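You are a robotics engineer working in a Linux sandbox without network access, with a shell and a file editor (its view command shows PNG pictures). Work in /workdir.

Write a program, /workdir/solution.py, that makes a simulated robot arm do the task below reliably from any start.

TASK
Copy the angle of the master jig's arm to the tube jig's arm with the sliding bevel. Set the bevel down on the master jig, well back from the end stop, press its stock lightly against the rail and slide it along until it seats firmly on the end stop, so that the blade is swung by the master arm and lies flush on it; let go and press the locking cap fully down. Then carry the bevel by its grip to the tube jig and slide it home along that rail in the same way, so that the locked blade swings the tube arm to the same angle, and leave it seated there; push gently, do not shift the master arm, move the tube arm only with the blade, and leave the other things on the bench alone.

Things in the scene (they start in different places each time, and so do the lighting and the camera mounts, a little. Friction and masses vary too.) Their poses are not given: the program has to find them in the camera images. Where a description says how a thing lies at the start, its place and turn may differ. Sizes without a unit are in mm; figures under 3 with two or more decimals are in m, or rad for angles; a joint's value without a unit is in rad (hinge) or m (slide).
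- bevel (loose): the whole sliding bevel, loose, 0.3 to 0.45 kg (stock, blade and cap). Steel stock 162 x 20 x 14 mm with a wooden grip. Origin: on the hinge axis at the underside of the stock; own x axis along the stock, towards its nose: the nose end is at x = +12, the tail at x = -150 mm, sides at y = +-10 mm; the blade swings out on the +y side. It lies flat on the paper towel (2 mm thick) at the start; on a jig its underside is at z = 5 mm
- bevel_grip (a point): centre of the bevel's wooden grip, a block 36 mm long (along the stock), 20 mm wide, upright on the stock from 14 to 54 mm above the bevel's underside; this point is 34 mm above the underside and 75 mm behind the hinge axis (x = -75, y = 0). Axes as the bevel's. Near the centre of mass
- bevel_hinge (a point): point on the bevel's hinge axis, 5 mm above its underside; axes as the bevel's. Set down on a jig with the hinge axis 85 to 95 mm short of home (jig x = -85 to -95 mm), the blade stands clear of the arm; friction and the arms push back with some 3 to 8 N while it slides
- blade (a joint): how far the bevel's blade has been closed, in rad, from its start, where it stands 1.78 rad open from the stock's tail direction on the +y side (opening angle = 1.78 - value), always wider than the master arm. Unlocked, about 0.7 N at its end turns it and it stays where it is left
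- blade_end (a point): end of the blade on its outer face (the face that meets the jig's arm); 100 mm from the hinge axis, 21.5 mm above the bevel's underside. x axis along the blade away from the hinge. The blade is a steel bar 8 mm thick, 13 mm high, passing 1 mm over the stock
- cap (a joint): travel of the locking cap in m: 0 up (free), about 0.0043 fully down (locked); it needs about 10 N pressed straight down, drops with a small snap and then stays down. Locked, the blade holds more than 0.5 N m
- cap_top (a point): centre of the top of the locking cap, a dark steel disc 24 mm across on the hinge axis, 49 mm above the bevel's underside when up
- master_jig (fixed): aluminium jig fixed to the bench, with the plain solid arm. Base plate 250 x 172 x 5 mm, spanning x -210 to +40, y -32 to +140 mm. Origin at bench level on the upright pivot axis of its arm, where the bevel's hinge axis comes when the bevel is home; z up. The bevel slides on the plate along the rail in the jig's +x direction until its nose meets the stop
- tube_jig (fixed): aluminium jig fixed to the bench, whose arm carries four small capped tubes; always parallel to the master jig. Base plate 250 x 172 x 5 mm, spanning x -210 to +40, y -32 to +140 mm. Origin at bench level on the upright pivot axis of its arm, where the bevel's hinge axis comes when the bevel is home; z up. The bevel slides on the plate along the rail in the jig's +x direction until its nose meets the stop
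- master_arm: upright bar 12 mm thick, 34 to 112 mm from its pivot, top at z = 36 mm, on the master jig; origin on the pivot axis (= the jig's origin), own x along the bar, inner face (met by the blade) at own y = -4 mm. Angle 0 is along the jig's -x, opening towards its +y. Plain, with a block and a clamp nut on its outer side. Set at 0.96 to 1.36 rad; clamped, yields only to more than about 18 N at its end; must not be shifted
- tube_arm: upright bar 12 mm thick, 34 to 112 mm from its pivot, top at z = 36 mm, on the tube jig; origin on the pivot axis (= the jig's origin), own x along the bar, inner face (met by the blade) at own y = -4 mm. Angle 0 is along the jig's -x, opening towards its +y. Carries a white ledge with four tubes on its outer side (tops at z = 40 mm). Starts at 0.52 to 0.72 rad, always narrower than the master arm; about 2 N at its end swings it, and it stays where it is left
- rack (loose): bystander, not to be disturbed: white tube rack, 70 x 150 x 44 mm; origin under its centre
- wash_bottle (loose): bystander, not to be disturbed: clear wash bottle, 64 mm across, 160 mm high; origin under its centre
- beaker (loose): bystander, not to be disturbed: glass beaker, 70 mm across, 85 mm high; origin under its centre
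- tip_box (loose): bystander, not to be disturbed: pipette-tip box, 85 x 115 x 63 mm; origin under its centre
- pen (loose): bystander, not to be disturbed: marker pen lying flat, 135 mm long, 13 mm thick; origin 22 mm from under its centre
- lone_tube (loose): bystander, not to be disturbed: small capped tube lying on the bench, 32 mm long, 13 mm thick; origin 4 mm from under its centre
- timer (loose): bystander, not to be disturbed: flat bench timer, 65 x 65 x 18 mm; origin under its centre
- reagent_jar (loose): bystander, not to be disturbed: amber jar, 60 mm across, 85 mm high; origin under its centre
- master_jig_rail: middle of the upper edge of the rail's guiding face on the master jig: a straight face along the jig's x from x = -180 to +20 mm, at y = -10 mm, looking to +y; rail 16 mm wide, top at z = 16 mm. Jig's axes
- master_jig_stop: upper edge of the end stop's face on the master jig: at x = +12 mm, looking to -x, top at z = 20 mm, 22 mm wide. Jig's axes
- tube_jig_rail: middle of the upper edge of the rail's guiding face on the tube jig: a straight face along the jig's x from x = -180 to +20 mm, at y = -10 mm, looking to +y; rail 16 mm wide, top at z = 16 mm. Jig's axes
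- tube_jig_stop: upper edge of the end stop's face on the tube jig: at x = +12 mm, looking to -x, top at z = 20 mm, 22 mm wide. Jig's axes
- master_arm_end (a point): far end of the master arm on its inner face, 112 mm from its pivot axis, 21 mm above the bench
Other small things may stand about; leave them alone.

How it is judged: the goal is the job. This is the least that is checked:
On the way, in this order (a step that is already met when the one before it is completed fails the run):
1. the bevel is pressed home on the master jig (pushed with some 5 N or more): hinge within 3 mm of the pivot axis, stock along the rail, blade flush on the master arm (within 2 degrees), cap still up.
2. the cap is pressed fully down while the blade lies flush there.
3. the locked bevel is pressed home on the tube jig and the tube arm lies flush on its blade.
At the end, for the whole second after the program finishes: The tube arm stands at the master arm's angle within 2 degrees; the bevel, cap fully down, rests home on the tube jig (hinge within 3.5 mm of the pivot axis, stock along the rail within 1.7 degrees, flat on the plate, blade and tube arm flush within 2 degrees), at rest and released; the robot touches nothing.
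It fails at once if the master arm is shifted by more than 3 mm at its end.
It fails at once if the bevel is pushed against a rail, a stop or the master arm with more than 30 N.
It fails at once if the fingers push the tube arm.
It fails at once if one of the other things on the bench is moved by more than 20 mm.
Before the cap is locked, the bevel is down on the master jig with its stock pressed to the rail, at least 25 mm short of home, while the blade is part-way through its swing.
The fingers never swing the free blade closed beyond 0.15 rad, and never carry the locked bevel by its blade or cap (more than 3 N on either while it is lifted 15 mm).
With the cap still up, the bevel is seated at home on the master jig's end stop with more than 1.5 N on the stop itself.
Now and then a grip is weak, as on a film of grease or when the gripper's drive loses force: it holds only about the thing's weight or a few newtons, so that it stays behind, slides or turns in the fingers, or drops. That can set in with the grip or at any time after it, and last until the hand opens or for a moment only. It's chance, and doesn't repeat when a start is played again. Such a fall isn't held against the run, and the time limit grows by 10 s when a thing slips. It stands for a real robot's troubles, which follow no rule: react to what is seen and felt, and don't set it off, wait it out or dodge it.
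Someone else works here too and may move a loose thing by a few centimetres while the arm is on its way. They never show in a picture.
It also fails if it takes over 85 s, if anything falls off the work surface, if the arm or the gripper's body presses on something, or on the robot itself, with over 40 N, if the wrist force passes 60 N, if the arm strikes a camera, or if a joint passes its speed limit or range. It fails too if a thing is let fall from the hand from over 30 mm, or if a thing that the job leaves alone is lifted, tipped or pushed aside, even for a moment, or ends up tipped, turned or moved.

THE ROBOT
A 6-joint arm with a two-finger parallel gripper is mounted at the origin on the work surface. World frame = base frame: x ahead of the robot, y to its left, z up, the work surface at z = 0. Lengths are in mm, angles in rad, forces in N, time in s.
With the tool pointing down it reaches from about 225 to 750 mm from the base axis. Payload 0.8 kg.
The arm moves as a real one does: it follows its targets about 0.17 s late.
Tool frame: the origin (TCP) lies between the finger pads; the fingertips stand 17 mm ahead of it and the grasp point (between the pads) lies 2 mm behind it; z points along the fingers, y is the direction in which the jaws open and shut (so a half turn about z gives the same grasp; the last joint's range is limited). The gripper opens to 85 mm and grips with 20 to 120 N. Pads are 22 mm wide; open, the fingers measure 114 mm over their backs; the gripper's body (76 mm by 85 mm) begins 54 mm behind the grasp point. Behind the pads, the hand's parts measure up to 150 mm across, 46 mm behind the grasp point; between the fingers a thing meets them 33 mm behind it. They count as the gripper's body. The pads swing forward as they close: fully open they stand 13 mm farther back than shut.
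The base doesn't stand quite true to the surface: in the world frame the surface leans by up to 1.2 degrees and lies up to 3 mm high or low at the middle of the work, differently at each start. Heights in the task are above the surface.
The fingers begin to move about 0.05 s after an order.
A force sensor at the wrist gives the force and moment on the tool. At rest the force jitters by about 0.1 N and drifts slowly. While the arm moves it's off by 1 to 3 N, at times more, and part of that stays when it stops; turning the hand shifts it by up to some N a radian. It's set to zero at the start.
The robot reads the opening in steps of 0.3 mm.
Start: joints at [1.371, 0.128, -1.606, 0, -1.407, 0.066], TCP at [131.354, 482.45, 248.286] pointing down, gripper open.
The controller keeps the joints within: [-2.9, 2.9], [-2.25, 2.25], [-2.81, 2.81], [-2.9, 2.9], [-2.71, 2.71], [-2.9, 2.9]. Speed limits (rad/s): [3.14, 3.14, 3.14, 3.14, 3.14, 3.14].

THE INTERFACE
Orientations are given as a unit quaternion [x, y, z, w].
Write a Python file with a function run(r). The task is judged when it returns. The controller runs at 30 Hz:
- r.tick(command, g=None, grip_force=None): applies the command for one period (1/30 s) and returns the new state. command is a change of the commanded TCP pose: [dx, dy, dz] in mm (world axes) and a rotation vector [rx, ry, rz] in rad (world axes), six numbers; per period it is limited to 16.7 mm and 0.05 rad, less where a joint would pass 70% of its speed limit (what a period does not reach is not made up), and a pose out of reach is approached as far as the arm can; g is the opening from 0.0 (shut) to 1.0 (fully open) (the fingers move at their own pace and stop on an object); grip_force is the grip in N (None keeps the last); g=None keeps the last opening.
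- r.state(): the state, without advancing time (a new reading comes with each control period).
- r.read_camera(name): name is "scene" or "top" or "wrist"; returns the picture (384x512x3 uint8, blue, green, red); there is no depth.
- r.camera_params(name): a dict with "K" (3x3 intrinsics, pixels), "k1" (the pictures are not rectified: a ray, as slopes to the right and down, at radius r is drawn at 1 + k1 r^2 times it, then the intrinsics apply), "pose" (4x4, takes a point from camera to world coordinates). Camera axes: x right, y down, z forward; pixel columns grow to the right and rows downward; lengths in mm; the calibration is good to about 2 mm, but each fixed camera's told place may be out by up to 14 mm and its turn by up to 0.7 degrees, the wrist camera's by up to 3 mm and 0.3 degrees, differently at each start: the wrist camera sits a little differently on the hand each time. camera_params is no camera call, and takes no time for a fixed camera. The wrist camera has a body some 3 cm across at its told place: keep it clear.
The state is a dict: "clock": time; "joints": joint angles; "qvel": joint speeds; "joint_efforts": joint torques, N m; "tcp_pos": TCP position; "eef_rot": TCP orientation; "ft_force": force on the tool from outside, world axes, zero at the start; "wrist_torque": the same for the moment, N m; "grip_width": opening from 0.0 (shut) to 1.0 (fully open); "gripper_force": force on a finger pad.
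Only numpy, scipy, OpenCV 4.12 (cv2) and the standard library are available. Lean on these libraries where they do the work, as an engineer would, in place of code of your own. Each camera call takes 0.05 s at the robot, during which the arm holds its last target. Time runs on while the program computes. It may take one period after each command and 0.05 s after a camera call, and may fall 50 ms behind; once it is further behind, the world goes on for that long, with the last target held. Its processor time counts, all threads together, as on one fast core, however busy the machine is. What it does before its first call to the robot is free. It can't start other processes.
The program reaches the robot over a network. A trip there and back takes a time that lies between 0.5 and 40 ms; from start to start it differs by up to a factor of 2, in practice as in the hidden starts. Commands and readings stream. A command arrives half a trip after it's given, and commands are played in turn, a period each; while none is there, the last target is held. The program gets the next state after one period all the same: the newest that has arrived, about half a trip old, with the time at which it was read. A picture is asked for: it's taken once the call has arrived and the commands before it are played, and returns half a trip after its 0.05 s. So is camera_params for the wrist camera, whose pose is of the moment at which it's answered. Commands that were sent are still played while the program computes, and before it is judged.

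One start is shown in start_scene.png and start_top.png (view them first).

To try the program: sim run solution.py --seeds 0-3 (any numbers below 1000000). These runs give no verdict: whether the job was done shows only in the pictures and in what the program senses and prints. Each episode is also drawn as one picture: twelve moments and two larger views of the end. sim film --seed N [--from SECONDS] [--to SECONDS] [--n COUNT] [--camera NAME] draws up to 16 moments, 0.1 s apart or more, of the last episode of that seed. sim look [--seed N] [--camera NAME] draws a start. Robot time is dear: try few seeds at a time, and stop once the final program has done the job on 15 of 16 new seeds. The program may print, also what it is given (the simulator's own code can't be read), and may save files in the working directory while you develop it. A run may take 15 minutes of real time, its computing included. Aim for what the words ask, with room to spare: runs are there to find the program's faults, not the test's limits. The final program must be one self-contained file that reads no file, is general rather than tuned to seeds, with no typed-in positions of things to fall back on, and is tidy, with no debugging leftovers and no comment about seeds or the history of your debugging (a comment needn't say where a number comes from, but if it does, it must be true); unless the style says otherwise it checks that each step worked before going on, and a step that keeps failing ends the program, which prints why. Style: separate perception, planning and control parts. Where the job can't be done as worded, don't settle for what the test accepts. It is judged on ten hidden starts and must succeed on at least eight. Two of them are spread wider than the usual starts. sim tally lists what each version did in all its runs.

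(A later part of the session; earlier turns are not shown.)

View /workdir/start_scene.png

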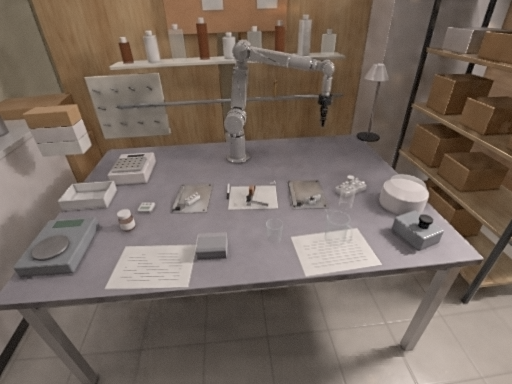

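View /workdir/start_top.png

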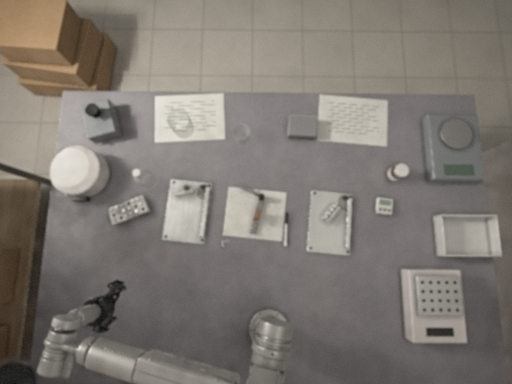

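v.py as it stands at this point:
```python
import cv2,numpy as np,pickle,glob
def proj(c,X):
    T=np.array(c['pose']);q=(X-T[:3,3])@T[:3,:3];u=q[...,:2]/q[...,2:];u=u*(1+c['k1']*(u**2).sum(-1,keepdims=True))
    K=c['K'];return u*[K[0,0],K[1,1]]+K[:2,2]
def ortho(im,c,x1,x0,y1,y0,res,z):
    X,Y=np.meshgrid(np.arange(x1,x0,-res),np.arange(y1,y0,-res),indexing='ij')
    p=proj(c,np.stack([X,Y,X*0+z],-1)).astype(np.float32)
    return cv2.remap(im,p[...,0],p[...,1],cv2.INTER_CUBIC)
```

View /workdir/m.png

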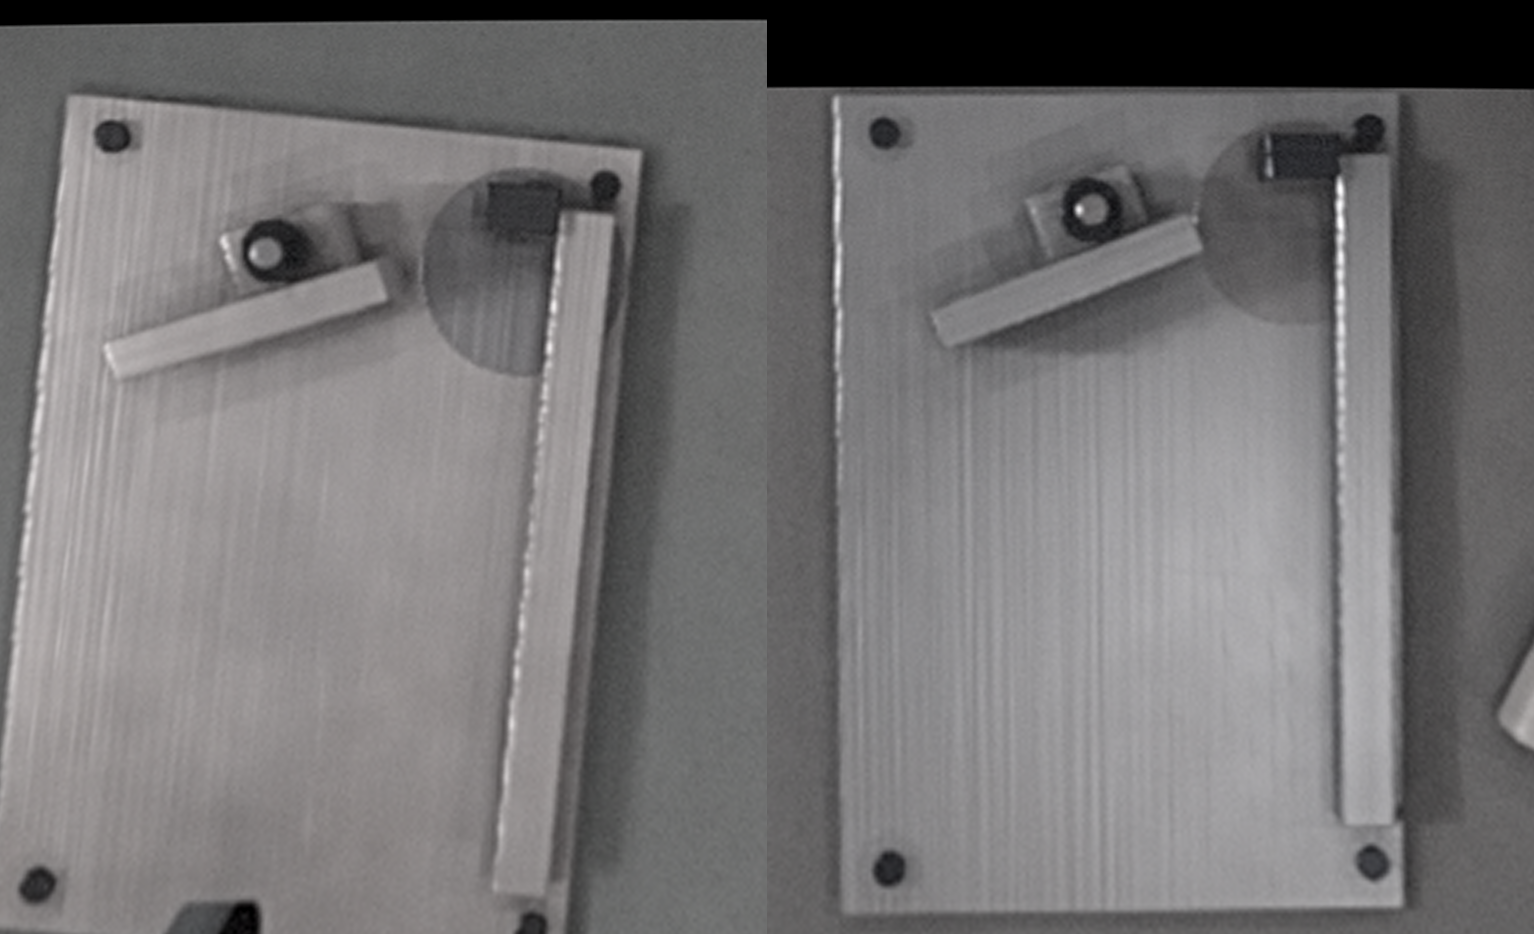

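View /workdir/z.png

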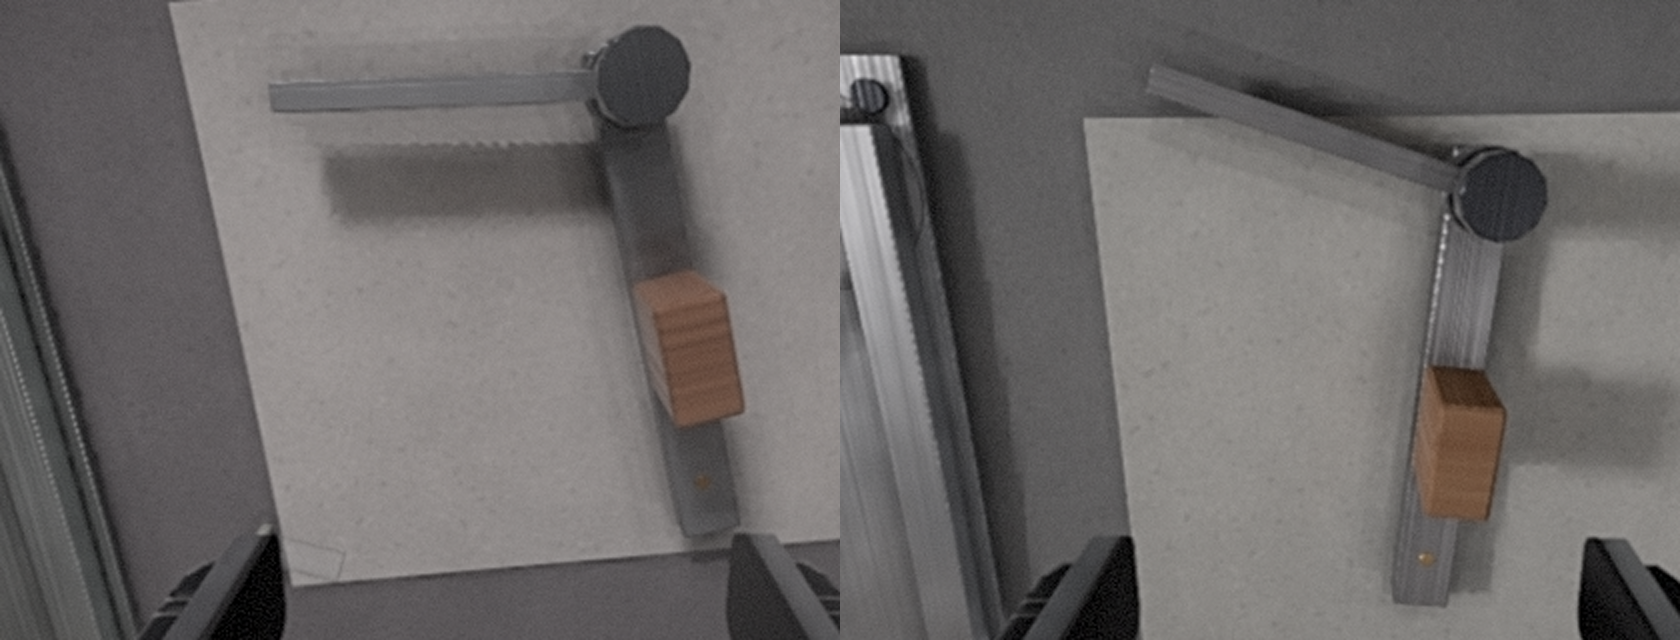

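```bash
cd /workdir; cat > cal.py <<'E'
from v import *
from scipy.optimize import least_squares
from scipy.spatial.transform import Rotation as Ro
np.set_printoptions(precision=2,suppress=True,linewidth=150)
F=sorted(glob.glob('d/s*.pkl'))
V=[(0,0,[(214,23),(381,6),(381,238),(241,251)]),(1,0,[(244,19),(413,18),(388,248),(248,249)]),(1,2,[(220,17),(385,17),(364,243),(228,244)]),(2,2,[(74,42),(239,61),(221,275),(84,265)]),(0,5,[(197,58),(421,33),None,(236,339)]),(1,3,[(205,50),(424,48),None,(218,327)]),(1,5,[(237,54),(463,51),None,(244,336)])]
S0=np.array([[28,126,7],[28,-22,7],[-196,-22,7],[-196,126,7.]])
def samp(g,p): p=p.astype(np.float32);return cv2.remap(g,p[...,0],p[...,1],cv2.INTER_LINEAR)
def edge(g,p,n,rg,pol):
    t=np.arange(-rg,rg+.01,.25);pr=samp(g,p[:,None]+n[:,None]*t[:,None]);d=pr[:,4:]-pr[:,:-4]
    d=np.abs(d) if pol==0 else d*pol
    return p+n*t[2:-2][d.argmax(1)][:,None]
for k,i,px in V:
    im,c,s=pickle.load(open(F[k],'rb'))['views'][i];g=cv2.GaussianBlur(im.astype(np.float32).mean(2),(0,0),.7)
    ok=[j for j in range(4) if px[j]];P=[]
    for j in ok:
        q=np.array(px[j],float);a=np.linspace(0,6.283,24,endpoint=False);n=np.c_[np.cos(a),np.sin(a)]
        for it in range(3):
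            e=edge(g,q+n*6,n,3,1);f=least_squares(lambda x:np.linalg.norm(e-x[:2],axis=1)-x[2],[*q,6],loss='cauchy',f_scale=.4).x;q=f[:2]
        P.append(q)
    P=np.array(P);W=lambda x,X:Ro.from_rotvec(x[3:]).apply(X)+x[:3]
    x=least_squares(lambda x:np.r_[(proj(c,W(x,S0[ok]))-P).ravel(),x[3:5]*30],[550,s['tcp_pos'][1],0,0,0,0]).x
    C=np.array([[40,140,5],[40,-32,5],[-210,-32,5],[-210,140,5.]]);t=np.linspace(.08,.92,30)[:,None]
    segs=[(C[j],C[(j+1)%4]) for j in range(4)]+[(np.array([-180,y,16.]),np.array([20,y,16.])) for y in(-10,-26)]+[(np.array([xx,-10,16.]),np.array([xx,-26,16.])) for xx in(-180,)]
    X=np.vstack([a+t*(b-a) for a,b in segs]);D=np.vstack([np.tile((b-a)/99,(30,1)) for a,b in segs])
    for it in range(4):
        p=proj(c,W(x,X));d=proj(c,W(x,X+D))-p;n=d[:,::-1]*[1,-1]/np.linalg.norm(d,axis=1)[:,None];e=edge(g,p,n,3,0)
        x=least_squares(lambda x:np.r_[((proj(c,W(x,X))-e)*n).sum(1),x[3:5]*100],x,loss='cauchy',f_scale=.4).x
    res=((proj(c,W(x,X))-e)*n).sum(1).reshape(-1,30)
    print(k,i,x[:3],np.degrees(x[3:]),np.median(res,1),'r',f[2]*(c['pose'][2,3]-7)/383)
    print('    ',np.array([least_squares(lambda u:proj(c,W(x,np.array([*u,7])))-P[m],S0[j,:2]).x for m,j in enumerate(ok)]).ravel())
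o=pickle.load(open(F[0],'rb'))
for s,P in o['log'][150:200]: print(round(s['clock'],3),P,s['tcp_pos']-P,s['ft_force'])
E
python3 cal.py
```

```text
0 0 [569.21 192.45  -3.19] [0.7  1.57 5.41] [ 0.16  2.51  0.02  0.01  0.36 -0.01  0.23] r 4.568129034841732
     [  27.46  125.85   26.3   -21.82 -195.24  -22.04 -195.25  124.99]
1 0 [560.05 168.49  -0.84] [ 1.43 -0.49  0.61] [ 0.04  0.51  0.04 -0.12  0.1   0.88 -0.  ] r 4.277720043518948
     [  28.89  124.55   28.86  -23.59 -196.2   -22.75 -194.75  125.66]
1 2 [ 565.24 -369.48   -7.19] [0.88 0.75 0.22] [-0.    2.36  0.01  0.61 -0.    0.01  0.05] r 4.340544269725866
     [  25.69  124.7    26.78  -23.21 -195.52  -22.13 -195.96  123.88]
2 2 [ 528.38 -236.42   -0.38] [ 1.1  -0.07 -5.66] [ 0.01 -0.25  0.02 -0.02  0.01 -0.24 -0.02] r 4.482746104327452
     [  28.49  124.53   28.39  -22.38 -195.5   -22.48 -195.06  124.75]
0 5 [569.33 192.64  -3.84] [1.06 1.58 5.54] [-0.02  1.33 -0.04 -0.    1.39 -0.36  0.34] r 4.340026273730746
     [  27.39  125.92   28.94  -24.59 -194.64  125.47]
1 3 [ 563.14 -369.01   -8.37] [ 2.18 -0.36  0.62] [ 0.07  0.71  0.06 -0.11  0.08  0.48 -0.19] r 4.184702150122781
     [  28.65  124.76   28.64  -23.63 -193.14  125.71]
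1 5 [559.51 168.82   0.39] [-0.37  0.05  0.37] [-0.03  0.22  0.83  0.22  0.3   0.05  0.12] r 3.971786570194315
     [  28.67  124.83   29.23  -23.13 -195.8   124.63]
5.25 [ 470. -280.  250.] [-0.19  1.4   0.51] [-4.68  0.42 -0.33]
5.283 [ 470. -280.  250.] [-0.06  1.32  0.63] [-4.71  0.25 -0.15]
5.317 [ 470. -280.  250.] [0.05 1.27 0.73] [-4.69  0.3   0.29]
5.35 [ 470. -280.  250.] [0.13 1.23 0.8 ] [-4.64  0.17  0.05]
5.383 [ 470. -280.  250.] [0.2  1.19 0.84] [-4.7   0.22  0.08]
5.417 [ 470. -280.  250.] [0.26 1.17 0.85] [-4.55  0.25 -0.02]
5.45 [ 470. -280.  250.] [0.3  1.14 0.84] [-4.65  0.19  0.06]
5.567 [ 470.51 -280.    248.3 ] [-0.18  0.96  2.45] [-4.36  0.39  0.29]
5.6 [ 472.01 -280.    243.3 ] [-1.69  0.89  7.42] [-4.76  0.36  0.05]
5.633 [ 474.39 -280.    235.36] [-4.1   0.83 15.27] [-4.62  0.41  0.3 ]
5.667 [ 477.5 -280.   225. ] [-7.1   0.78 25.27] [-5.1   0.28  0.55]
5.7 [ 481.12 -280.    212.94] [-10.02   0.41  36.2 ] [-5.49  0.12  1.  ]
5.733 [ 485. -280.  200.] [-12.5   -0.16  46.36] [-5.63  1.07  1.85]
5.767 [ 488.88 -280.    187.06] [-14.34  -0.67  54.35] [-5.14  0.57  1.62]
5.8 [ 492.5 -280.   175. ] [-15.48  -1.02  59.29] [-4.69  0.17  1.33]
5.833 [ 495.61 -280.    164.64] [-15.8   -1.19  60.6 ] [-4.66  0.05  1.54]
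5.867 [ 497.99 -280.    156.7 ] [-15.15  -1.27  58.07] [-4.37  0.08  0.96]
5.9 [ 499.49 -280.    151.7 ] [-13.52  -1.25  51.77] [-5.62  0.71 -0.18]
5.933 [ 500. -280.  150.] [-11.03  -1.14  42.04] [-4.29  0.06 -0.78]
5.967 [ 500. -280.  150.] [-8.37 -0.95 31.23] [-5.78 -0.4  -1.76]
6.0 [ 500. -280.  150.] [-6.23 -0.7  21.76] [-5.23 -1.25 -0.88]
6.033 [ 500. -280.  150.] [-4.65 -0.4  14.19] [-4.22 -0.78 -0.59]
6.067 [ 500. -280.  150.] [-3.57 -0.14  8.72] [-3.78 -0.63 -0.45]
6.1 [ 500. -280.  150.] [-2.77  0.01  5.25] [-4.65  0.48 -1.2 ]
6.133 [ 500. -280.  150.] [-2.07  0.06  3.35] [-4.23  0.5  -1.05]
6.167 [ 500. -280.  150.] [-1.39  0.01  2.52] [-4.51 -0.03 -0.48]
6.2 [ 500. -280.  150.] [-0.81 -0.06  2.27] [-4.85  0.49  0.04]
6.233 [ 500. -280.  150.] [-0.38 -0.12  2.26] [-4.81  0.52  0.1 ]
6.267 [ 500. -280.  150.] [-0.09 -0.14  2.25] [-4.85  0.27  0.17]
6.3 [ 500. -280.  150.] [ 0.13 -0.15  2.26] [-4.68  0.16 -0.06]
6.333 [ 500. -280.  150.] [ 0.28 -0.14  2.26] [-4.97  0.36 -0.13]
6.367 [ 500. -280.  150.] [ 0.38 -0.13  2.25] [-4.93  0.11 -0.11]
6.4 [ 500. -280.  150.] [ 0.43 -0.09  2.18] [-4.87  0.28  0.2 ]
6.517 [ 500.   -279.37  149.95] [ 0.33 -0.52  1.62] [-4.72 -0.03  0.03]
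6.55 [ 500.   -277.47  149.82] [ 0.28 -2.37  1.58] [-4.57  0.37  0.14]
6.583 [ 500.   -274.33  149.59] [ 0.26 -5.42  1.66] [-4.67  0.05  0.13]
6.617 [ 500.   -269.97  149.28] [ 0.25 -9.54  1.78] [-4.63 -0.06  0.16]
6.65 [ 500.   -264.44  148.89] [  0.22 -14.41   1.75] [-4.59 -0.68  0.14]
6.683 [ 500.   -257.78  148.41] [  0.15 -19.74   1.71] [-5.24 -1.25 -0.02]
6.717 [ 500.   -250.05  147.86] [  0.08 -25.27   1.77] [-5.34 -1.97  0.43]
6.75 [ 500.   -241.32  147.24] [  0.01 -30.79   1.95] [-4.23 -0.96  0.31]
6.783 [ 500.   -231.68  146.55] [ -0.03 -36.17   2.27] [-5.67 -0.4  -0.53]
6.817 [ 500.   -221.21  145.8 ] [ -0.01 -41.27   2.66] [-4.77 -0.66 -1.72]
6.85 [ 500. -210.  145.] [  0.03 -46.02   3.1 ] [-4.75 -0.21 -0.79]
6.883 [ 500.   -198.16  144.15] [  0.12 -50.42   3.55] [-4.1  -0.8  -0.35]
6.917 [ 500.   -185.79  143.27] [  0.22 -54.4    3.95] [-6.18  0.1  -0.38]
6.95 [ 500.   -173.01  142.36] [  0.33 -57.91   4.3 ] [-6.58 -0.29  0.46]
6.983 [ 500.   -159.92  141.42] [  0.44 -60.91   4.6 ] [-5.11 -0.98 -0.07]
7.017 [ 500.   -146.66  140.48] [  0.54 -63.36   4.84] [-4.98 -0.81 -0.28]
7.05 [ 500.   -133.34  139.52] [  0.63 -65.22   5.03] [-3.66 -0.18 -0.51]
```

```bash
cd /workdir; python3 -c "
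from v import *
def ch(im):
    f=cv2.GaussianBlur(im.astype(np.float32),(0,0),.8);b,g,r=cv2.split(f);return (r-.5*g-.5*b)/(r+g+b+20)
L=[ch(ortho(*pickle.load(open(f,'rb')),750,280,560,-560,3,50)) for f in sorted(glob.glob('d/t*.pkl'))]
print([round(float(l[:,80:290].max()),3) for l in L])
A=np.vstack([np.hstack(L[i:i+4]) for i in range(0,24,4)])
W=np.hstack([ch(pickle.load(open(f,'rb'))['views'][4][0]) for f in sorted(glob.glob('d/s*.pkl'))])[:,:A.shape[1]]
cv2.imwrite('m.png',np.clip(np.vstack([A,W])*1200+40,0,255))
"
```

View /workdir/m.png

```text
[0.08, 0.101, 0.097, 0.09, 0.082, 0.085, 0.101, 0.075, 0.088, 0.083, 0.094, 0.095, 0.092, 0.097, 0.1, 0.086, 0.083, 0.09, 0.103, 0.101, 0.1, 0.1, 0.089, 0.1]
[ WARN:0@0.889] global loadsave.cpp:1063 imwrite_ Unsupported depth image for selected encoder is fallbacked to CV_8U.
```

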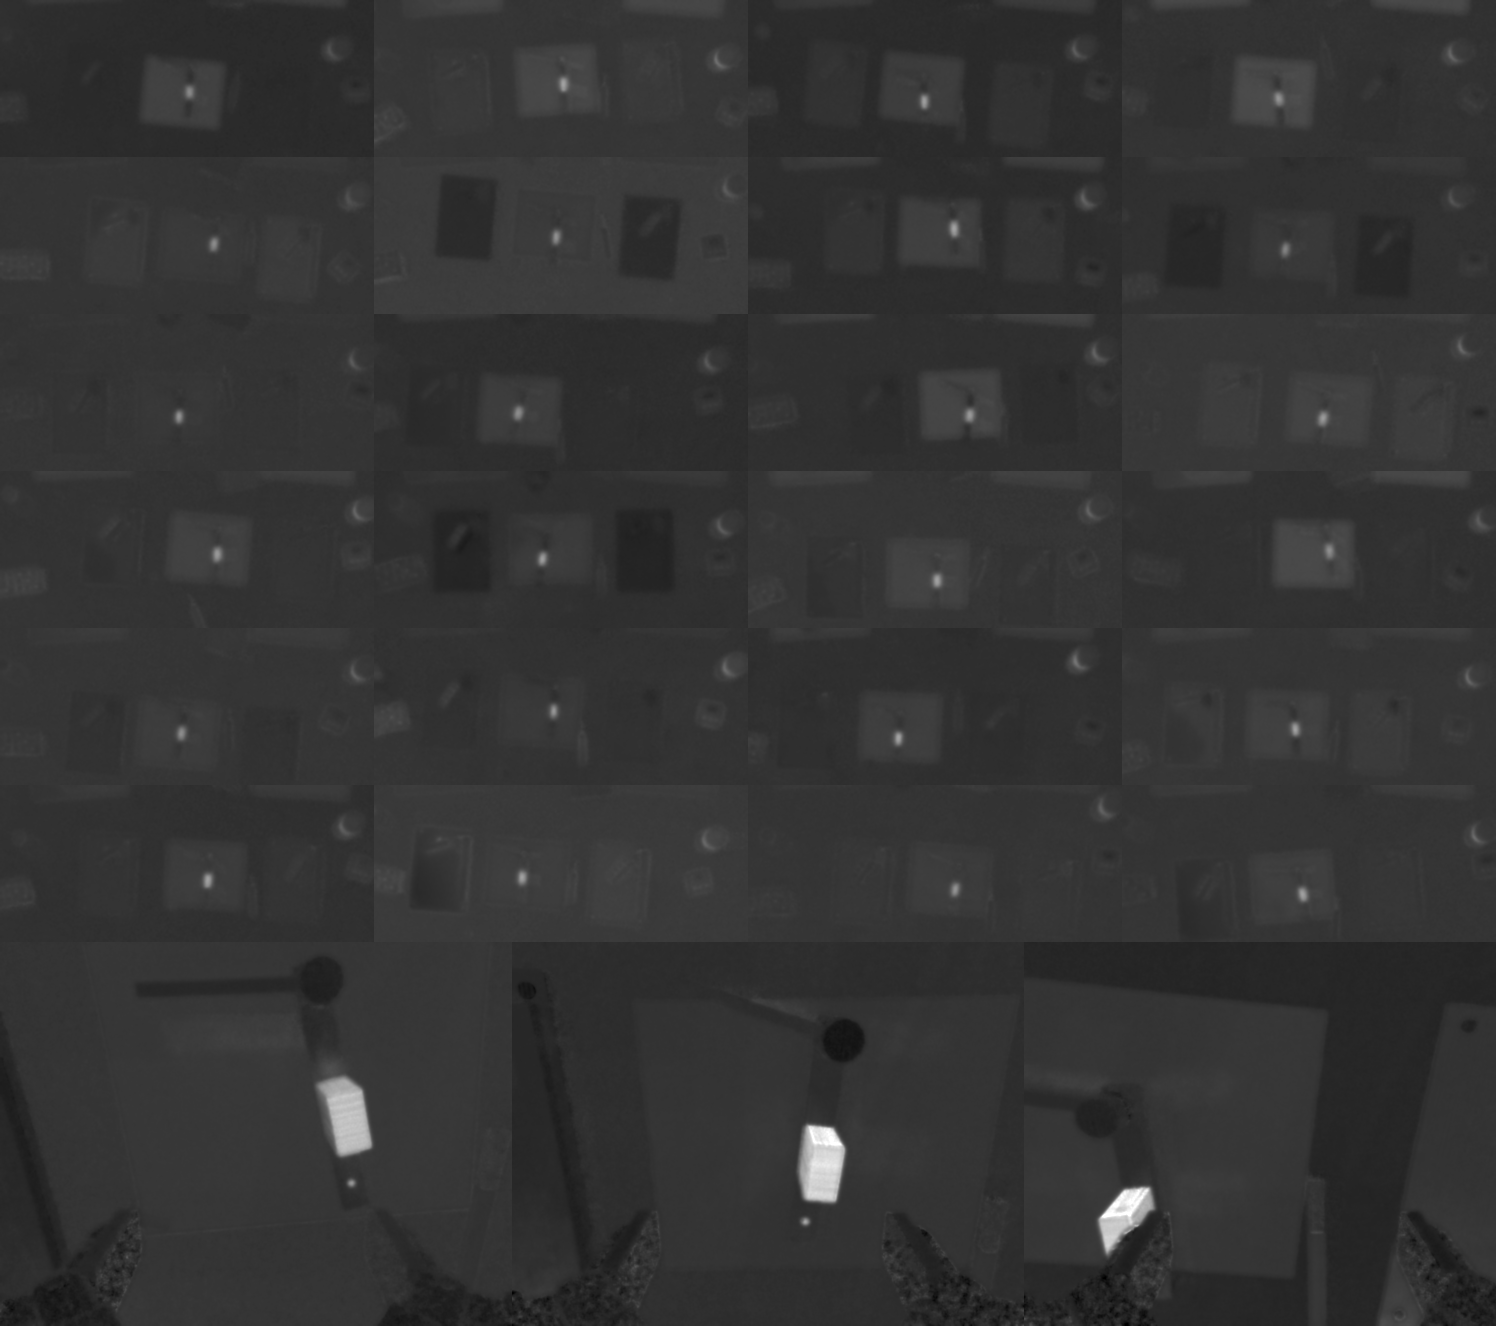

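```bash
cd /workdir; cat > a_perc.py <<'E'
"""Copy the master jig's angle to the tube jig with the sliding bevel.

Parts: geometry of the things, perception, planning, control, and the job itself.
Lengths are in mm, angles in rad, forces in N. A pose is a 4x4 matrix.
"""
from functools import cached_property

import cv2
import numpy as np
from scipy.optimize import least_squares
from scipy.spatial.transform import Rotation

cv2.setNumThreads(1)

# ------------------------------------------------------------------ geometry

PLATE_TOP = 5.0
PLATE_MIDDLE = np.array([-85.0, 54.0, PLATE_TOP])
SCREWS = np.array([[x, y, 7.0] for x in (28.3, -195.5) for y in (125.0, -23.0)])
SCREW_RADIUS = 4.4
STOP_MIDDLE = (19.0, 1.0)
ARM_BAR = dict(span=(38.0, 108.0), sides=(-4.0, -16.0), top=36.0)
MASTER_ANGLES = (0.96, 1.36)
TUBE_ANGLES = (0.52, 0.72)

GRIP_X = -75.0
GRIP_CORNERS = np.array([[GRIP_X + x, y, z] for x in (-18, 18) for y in (-10, 10) for z in (14, 54)])
CAP_TOP = 49.0
CAP_RADIUS = 12.0
CAP_TRAVEL = 4.3
BLADE_BAR = dict(span=(24.0, 96.0), sides=(4.0, -4.0), top=28.0)

FINGERTIP = 17.0


class Failure(Exception):
    """A step that did not work."""


def pose(xyz=(0, 0, 0), rotvec=(0, 0, 0)):
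    T = np.eye(4)
    T[:3, :3] = cv2.Rodrigues(np.asarray(rotvec, float))[0]
    T[:3, 3] = xyz
    return T


def planar(x=0.0, y=0.0, z=0.0, yaw=0.0):
    return pose((x, y, z), (0, 0, yaw))


def apply(T, points):
    return np.asarray(points, float) @ T[:3, :3].T + T[:3, 3]


def relative(A, B):
    """Pose B as seen from pose A."""
    return np.linalg.solve(A, B)


def rotvec_of(T):
    return Rotation.from_matrix(T[:3, :3]).as_rotvec()


def yaw_of(T):
    return float(np.arctan2(T[1, 0], T[0, 0]))


def tilt_of(T):
    return float(np.arccos(np.clip(T[2, 2], -1, 1)))


def circle(count):
    a = np.linspace(0, 2 * np.pi, count, endpoint=False)
    return np.c_[np.cos(a), np.sin(a), np.zeros(count)]


# ---------------------------------------------------------------- perception

def sample(channel, pixels):
    """Bilinear samples at a 2-D array of pixel positions; NaN outside the picture."""
    p = pixels.astype(np.float32)
    return cv2.remap(channel, p[..., 0], p[..., 1], cv2.INTER_LINEAR, borderValue=np.nan)


def blur(image, sigma):
    return cv2.GaussianBlur(image, (0, 0), sigma)


class View:
    """A picture with its camera model."""

    def __init__(self, image, params):
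        self.image = image.astype(np.float32)
        self.K = np.asarray(params["K"], float)
        self.k1 = params["k1"]
        self.pose = np.array(params["pose"], float)

    @cached_property
    def light(self):
        """Log brightness, so that contrasts do not depend on the lighting."""
        return blur(np.log(self.image.mean(axis=2) + 15), 0.7)

    @cached_property
    def warmth(self):
        """Redness: high on the wooden grip, near zero on metal, paper and bench."""
        b, g, r = cv2.split(blur(self.image, 0.8))
        return (r - 0.5 * (g + b)) / (r + g + b + 20)

    def project(self, points, mount_error=None):
        T = self.pose if mount_error is None else self.pose @ mount_error
        q = (points - T[:3, 3]) @ T[:3, :3]
        slope = q[..., :2] / q[..., 2:]
        slope = slope * (1 + self.k1 * (slope ** 2).sum(axis=-1, keepdims=True))
        return slope * self.K.diagonal()[:2] + self.K[:2, 2]

    def on_plane(self, pixel, frame, z):
        """The point, in the frame's coordinates, where a pixel's ray meets the frame's height z."""
        slope = cv2.undistortPoints(np.array([[pixel]], float), self.K, np.array([self.k1, 0, 0, 0]))
        T = relative(frame, self.pose)
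        ray = T[:3, :3] @ np.append(slope.ravel(), 1)
        return T[:3, 3] + ray * (z - T[2, 3]) / ray[2]

    def rectify(self, channel, frame, xs, ys, z):
        """The channel resampled on a grid (rows xs, columns ys) at the frame's height z."""
        X, Y = np.meshgrid(xs, ys, indexing="ij")
        flat = sample(channel, self.project(apply(frame, np.dstack([X, Y, np.full_like(X, z)]))))
        return np.nan_to_num(flat, nan=float(channel.mean()))


def find_edges(channel, pixels, normals, reach, sign):
    """Strongest rise (sign +1) or fall (-1) along each normal: (edge pixels, step heights)."""
    t = np.arange(-reach - 1, reach + 1.01, 0.25)
    profile = sample(channel, pixels[:, None] + normals[:, None] * t[:, None])
    step = np.nan_to_num(sign * (profile[:, 8:] - profile[:, :-8]))
    return pixels + normals * t[4:-4][step.argmax(axis=1), None], step.max(axis=1)


def outward_normals(outline):
    away = outline - outline.mean(axis=0)
    return away / np.linalg.norm(away, axis=1, keepdims=True)


def jig_matches(view, frame, xs, ys, yaws):
    """For each yaw, how well a jig's screws, stop and rail fit with its pivot at each grid point."""
    cell = xs[1] - xs[0]
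    light = view.rectify(view.light, frame, xs, ys, PLATE_TOP + 3)

    def spots(operation, size):
        n = int(size / cell) | 1
        found = cv2.morphologyEx(blur(light, 2 / cell), operation, cv2.getStructuringElement(cv2.MORPH_ELLIPSE, (n, n)))
        return blur(np.sqrt(np.minimum(found, 0.4)), 2 / cell)

    def centred(image):
        return image - blur(image, 12 / cell)

    screw, stop, rail = (centred(spots(*s)) for s in
                         ((cv2.MORPH_BLACKHAT, 21), (cv2.MORPH_BLACKHAT, 39), (cv2.MORPH_TOPHAT, 33)))
    parts = ([(screw, s[:2], 1.0) for s in SCREWS] + [(stop, STOP_MIDDLE, 1.5)]
             + [(rail, (x, -18.0), 0.25) for x in range(-170, 20, 25)])
    scores = np.zeros((len(yaws),) + light.shape, np.float32)
    for score, yaw in zip(scores, yaws):
        for image, point, weight in parts:
            i, j = np.rint(apply(planar(yaw=yaw), (*point, 0))[:2] / cell)
            shift = np.array([[1, 0, -j], [0, 1, -i]])
            score += weight * cv2.warpAffine(image, shift, image.shape[::-1], flags=cv2.INTER_NEAREST)
    return scores


def find_jig_pair(view):
    """Rough poses of the two parallel jigs, searched over the arm's reach in an overhead view."""
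    xs, ys = np.arange(150.0, 850, 3), np.arange(-700.0, 700, 3)
    yaws = np.radians(np.arange(-40, 41, 1.5))
    best, pair = -np.inf, None
    for yaw, score in zip(yaws, jig_matches(view, np.eye(4), xs, ys, yaws)):
        total, found = 0.0, []
        for _ in range(2):
            _, peak, _, (j, i) = cv2.minMaxLoc(score)
            cv2.circle(score, (j, i), 57, 0, -1)
            total += peak
            found.append(planar(xs[i], ys[j], 0, yaw))
        if total > best:
            best, pair = total, found
    return pair


def find_screws(view, guess):
    """The jig's screws in a wrist view: (indices into SCREWS, pixel centres)."""
    xs, ys = np.arange(-260.0, 90, 2), np.arange(-90.0, 190, 2)
    yaws = np.radians(np.arange(-5, 5.1, 0.5))
    scores = jig_matches(view, guess, xs, ys, yaws)
    scores[:, np.abs(xs) > 50] = scores[:, :, np.abs(ys) > 50] = -np.inf
    k, i, j = np.unravel_index(scores.argmax(), scores.shape)
    jig = guess @ planar(xs[i], ys[j], 0, yaws[k])
    indices, centres = [], []
    for index, screw in enumerate(SCREWS):
        rim = view.project(apply(jig, screw + SCREW_RADIUS * circle(24)))
        normals = outward_normals(rim)
        for reach in (4, 2.5, 2):
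            edges, steps = find_edges(view.light, rim, normals, reach, +1)
            gaps = ((edges - rim) * normals).sum(axis=1)
            fit = least_squares(lambda p: normals @ p - gaps, [0, 0], loss="cauchy", f_scale=reach / 5)
            rim = rim + fit.x
        if np.mean((np.abs(fit.fun) < 1) & (steps > 0.05)) > 0.6:
            indices.append(index)
            centres.append(rim.mean(axis=0))
    return indices, np.array(centres)


def adjust_survey(sightings, guesses):
    """Fit the bench plane, both jigs and the wrist camera's mounting error to the screws seen.

    A sighting is (jig number, view, screw indices, pixels).
    Returns (bench, jigs, mounting error, rms error in pixels).
    """
    def unpack(p):
        bench = pose((0, 0, p[0]), (p[1], p[2], 0))
        return bench, [bench @ planar(*p[4 + 2 * n:6 + 2 * n], 0, p[3]) for n in (0, 1)], pose(p[8:11], p[11:14])

    def residuals(p):
        _, jigs, mount = unpack(p)
        errors = [(view.project(apply(jigs[n], SCREWS[indices]), mount) - pixels).ravel() / 0.3
                  for n, view, indices, pixels in sightings]
        return np.concatenate(errors + [p[8:11] / (2, 2, 1), p[11:14] / 0.003])

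    start = np.r_[0, 0, 0, yaw_of(guesses[0]), guesses[0][:2, 3], guesses[1][:2, 3], np.zeros(6)]
    fit = least_squares(residuals, start, x_scale="jac")
    fit = least_squares(residuals, fit.x, x_scale="jac", loss="soft_l1")
    return *unpack(fit.x), 0.3 * float(np.sqrt(np.mean(fit.fun[:-6] ** 2)))


def bar_angle(view, frame, bar, low, high):
    """Angle of a bar that swings about the frame's origin, from both long edges of its top.

    Returns (angle, edge strength).
    """
    angles = np.arange(low, high, 0.004)
    along = np.c_[-np.cos(angles), np.sin(angles), np.zeros_like(angles)][:, None]
    across = np.c_[-np.sin(angles), -np.cos(angles), np.zeros_like(angles)][:, None]
    line = along * np.linspace(*bar["span"], 36)[:, None] + (0, 0, bar["top"])
    score = 0.0
    for side in bar["sides"]:
        a, b = (sample(view.light, view.project(apply(frame, line + across * (side + d)))) for d in (-0.8, 0.8))
        score = score + np.sqrt(np.abs(np.nan_to_num(a - b).reshape(len(angles), 3, -1).mean(axis=2))).mean(axis=1)
    return float(angles[score.argmax()]), float(score.max())


def find_bevel(view, bench):
    """Rough pose of the bevel lying on the bench: a wood-coloured patch with the dark cap ahead of it."""
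    scale = view.K[0, 0] / (view.pose[2, 3] - CAP_TOP)
    size = int(50 * scale) | 1
    warm = cv2.morphologyEx(view.warmth, cv2.MORPH_TOPHAT, np.ones((size, size), np.uint8))
    _, _, stats, centres = cv2.connectedComponentsWithStats((warm > 0.045).astype(np.uint8))
    best, found = 0.15, None
    for area, centre in zip(stats[1:, cv2.CC_STAT_AREA], centres[1:]):
        grip = view.on_plane(centre, bench, 42.0)
        if not (200 < area / scale ** 2 < 2500 and 200 < np.hypot(*grip[:2]) < 800):
            continue
        yaws, spans = (g.ravel() for g in np.meshgrid(np.radians(np.arange(-180, 180, 2)), np.arange(66, 85, 3)))
        caps = np.c_[grip[0] + spans * np.cos(yaws), grip[1] + spans * np.sin(yaws), np.full(len(yaws), CAP_TOP + 3)]
        inner, outer = (sample(view.light, view.project(apply(bench, caps[:, None] + radius * circle(16))))
                        for radius in (0.7 * CAP_RADIUS, 1.4 * CAP_RADIUS))
        contrast = np.sort(np.nan_to_num(outer - inner), axis=1)[:, 2:10].mean(axis=1)
        k = contrast.argmax()
        if contrast[k] > best:
            best, found = contrast[k], bench @ planar(*caps[k, :2], 3, yaws[k])
    return found


def grip_outline(view, bevel):
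    """Points on the grip's silhouette, in the bevel's frame, and their outward normals in the picture."""
    corners = view.project(apply(bevel, GRIP_CORNERS))
    hull = cv2.convexHull(corners.astype(np.float32), returnPoints=False).ravel()
    points, normals = [], []
    for a, b in zip(hull, np.roll(hull, -1)):
        side = corners[b] - corners[a]
        length = np.linalg.norm(side)
        normal = np.array([side[1], -side[0]]) / length
        normal *= np.sign(normal @ (corners[a] - corners.mean(axis=0)))
        for t in np.linspace(0.15, 0.85, int(length / 5)):
            points.append(GRIP_CORNERS[a] + t * (GRIP_CORNERS[b] - GRIP_CORNERS[a]))
            normals.append(normal)
    return np.array(points), np.array(normals)


def fit_bevel(views, guess, spread, cap_top):
    """Refine the bevel's pose on the outlines of its grip and cap.

    spread is how far the guess may be out, at the grip, in the bevel's axes (3 shifts, 3 turns).
    Returns (pose, share of the worse-fitting outline that lies on edges).
    """
    centre = planar(GRIP_X, 0, 34)
    before, after = guess @ centre, np.linalg.inv(centre)
    rim = (CAP_RADIUS - 0.15) * circle(40) + (0, 0, cap_top)
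    p = np.zeros(6)
    for reach in (6.0, 3.0, 1.5):
        bevel = before @ pose(p[:3], p[3:]) @ after
        outlines = []
        for view in views:
            scale = view.K[0, 0] / (view.pose[2, 3] - bevel[2, 3] - CAP_TOP)
            cap_normals = outward_normals(view.project(apply(bevel, rim)))
            for (points, normals), channel, sign, least in ((grip_outline(view, bevel), view.warmth, -1, 0.02),
                                                            ((rim, cap_normals), view.light, +1, 0.04)):
                edges, steps = find_edges(channel, view.project(apply(bevel, points)), normals, reach * scale, sign)
                outlines.append((view, points, normals, edges, steps > least, scale))

        def misses(p):
            T = before @ pose(p[:3], p[3:]) @ after
            return [((view.project(apply(T, points)) - edges) * normals).sum(axis=1)[seen] / scale
                    for view, points, normals, edges, seen, scale in outlines]

        p = least_squares(lambda p: np.concatenate(misses(p) + [p / spread * 0.5]), p,
                          loss="soft_l1" if reach > 2 else "cauchy", f_scale=0.5, x_scale=spread, max_nfev=12).x
    share = min(np.sum(np.abs(m) < 1) / len(outline[1]) for m, outline in zip(misses(p), outlines))
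    return before @ pose(p[:3], p[3:]) @ after, float(share)

E
cat > t1.py <<'E'
from a_perc import *
import pickle,glob,time
np.set_printoptions(precision=2,suppress=True,linewidth=150)
L=[]
for f in sorted(glob.glob('d/t*.pkl')):
    im,c=pickle.load(open(f,'rb'));v=View(im,c);t=time.time();P=find_jig_pair(v);t1=time.time();b=find_bevel(v,np.eye(4))
    print(round(t1-t,2),round(time.time()-t1,2),b is not None)
    for T in P:
        cv2.polylines(im,[v.project(apply(T,[[40,140,5],[40,-32,5],[-210,-32,5],[-210,140,5]])).round().astype(np.int32)],True,(0,0,255))
    if b is not None: cv2.polylines(im,[v.project(apply(b,[[0,0,49],[-150,0,14]])).round().astype(np.int32)],True,(0,255,0))
    L.append(im[130:290,90:440])
cv2.imwrite('m.png',np.vstack([np.hstack(L[i:i+4]) for i in range(0,24,4)]))
for f in sorted(glob.glob('d/s*.pkl')):
    o=pickle.load(open(f,'rb'));P=sorted(find_jig_pair(View(*o['top'])),key=lambda T:-T[1,3]);S=[]
    for n,i in((0,0),(0,5),(1,2),(1,3)):
        v=View(*o['views'][i][:2]);t=time.time();ix,px=find_screws(v,P[n]);print(ix,round(time.time()-t,2))
        if ix:S.append((n,v,ix,px))
    t=time.time();be,J,m,e=adjust_survey(S,P);print(time.time()-t,e,np.degrees(rotvec_of(be)),[j[:3,3] for j in J],[j[:3,3] for j in P],m[:3,3],np.degrees(rotvec_of(m)))
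    for n,v,_,_ in S:
        v.pose=v.pose@m;print(n,bar_angle(v,J[n],ARM_BAR,.4,.82),bar_angle(v,J[n],ARM_BAR,.86,1.46))
    for i in(1,4):
        v=View(*o['views'][i][:2]);v.pose=v.pose@m;t=time.time();b=find_bevel(v,be)
        if b is None: print('none');continue
        B,q=fit_bevel([v],b,np.array([10,10,2,.02,.02,.2]),49);r=relative(be,B);print(relative(be,b)[:3,3],r[:3,3],np.degrees(rotvec_of(r)),q,bar_angle(v,B,BLADE_BAR,.5,2.2),time.time()-t)
E
python3 t1.py
```

View /workdir/m.png

```text
1.5 0.03 True
0.85 0.03 True
0.87 0.03 True
0.92 0.03 True
0.81 0.02 True
0.59 0.02 True
0.72 0.03 True
0.66 0.02 True
0.75 0.02 True
0.75 0.02 True
0.73 0.02 True
0.72 0.02 True
0.66 0.02 True
0.7 0.03 True
0.82 0.02 True
0.43 0.01 True
0.62 0.02 True
0.6 0.02 True
0.63 0.02 True
0.66 0.02 True
0.72 0.02 True
0.71 0.02 True
0.67 0.02 True
0.66 0.02 True
[0, 2, 3] 0.23
[0] 0.48
[2] 0.34
[] 0.26
0.10579228401184082 0.038450689279539006 [-0.95 -2.35  0.  ] [array([568.23, 192.41,   8.44]), array([ 642.17, -360.18,   20.66])] [array([561., 212.,   0.]), array([ 630., -337.,    0.])] [ 0.01 -0.   -0.  ] [ 0.04 -0.01 -0.  ]
0 (0.7880000000000004, 0.3117293417453766) (1.2920000000000003, 0.99363112449646)
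0 (0.8160000000000004, 0.3037351667881012) (1.2960000000000003, 0.933853030204773)
1 (0.6080000000000002, 0.8359918594360352) (0.86, 0.2553442418575287)
[589.59 -31.43   3.  ] [588.53 -36.19 -24.37] [-3.42  5.65 15.09] 0.45 (1.8440000000000012, 0.4444807767868042) 0.160630464553833
[592.55 -30.4    3.  ] [592.42 -30.82 -12.46] [ 2.09  2.47 14.  ] 0.6590909090909091 (1.7760000000000011, 0.7237738370895386) 0.17706918716430664
[0, 1, 2, 3] 0.17
[0, 1] 0.19
[0, 1, 2, 3] 0.16
[0, 1, 2, 3] 0.18
0.12627625465393066 1.0007792793303167 [ 0.74 -0.09  0.  ] [array([559.44, 168.85,   0.04]), array([ 562.38, -368.76,   -6.9 ])] [array([576., 173.,   0.]), array([ 579., -367.,    0.])] [-0.04  0.01  0.  ] [-0.14 -0.07 -0.05]
0 (0.5960000000000002, 1.0568909645080566) (0.9680000000000001, 0.3719169795513153)
0 (0.6040000000000002, 1.1603100299835205) (0.86, 0.43078678846359253)
1 (0.8160000000000004, 0.27836179733276367) (1.2080000000000002, 1.1902656555175781)
1 (0.8160000000000004, 0.2588433027267456) (1.2120000000000002, 1.0946557521820068)
[563.01 -38.54   3.  ] [560.65 -37.65  -3.87] [ 1.08  2.79 -6.29] 0.8 (1.7880000000000011, 0.847981870174408) 0.14194297790527344
[435.49 -78.37   3.  ] [436.63 -97.75  -0.54] [   1.95  -27.99 -130.8 ] 0.35714285714285715 (1.7600000000000011, 0.26137351989746094) 0.16452288627624512
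[2] 0.3
[3] 0.25
[0, 1, 2, 3] 0.19
[1, 2, 3] 0.19
0.15331792831420898 0.4266964161839312 [ 0.35 -0.38  0.  ] [array([592.88, 339.86,   4.87]), array([ 528.5 , -235.67,    0.9 ])] [array([606., 341.,   0.]), array([ 537., -238.,    0.])] [0.01 0.02 0.  ] [ 0.   -0.06  0.04]
0 (0.5840000000000002, 1.3284187316894531) (0.86, 0.45903435349464417)
0 (0.5840000000000002, 1.5897302627563477) (0.864, 0.5448530316352844)
1 (0.8000000000000004, 0.21194575726985931) (1.1760000000000002, 0.9587920904159546)
1 (0.4, 0.22475580871105194) (1.1680000000000001, 0.8840387463569641)
[523.24 100.06   3.  ] [528.17  96.45  32.07] [ 7.19 -2.11  1.53] 0.6785714285714286 (1.732000000000001, 0.6777173280715942) 0.14940357208251953
[529.48  91.04   3.  ] [518.05 101.93  -4.79] [5.42 8.45 1.35] 0.37777777777777777 (1.696000000000001, 0.5347446203231812) 0.1424863338470459
```

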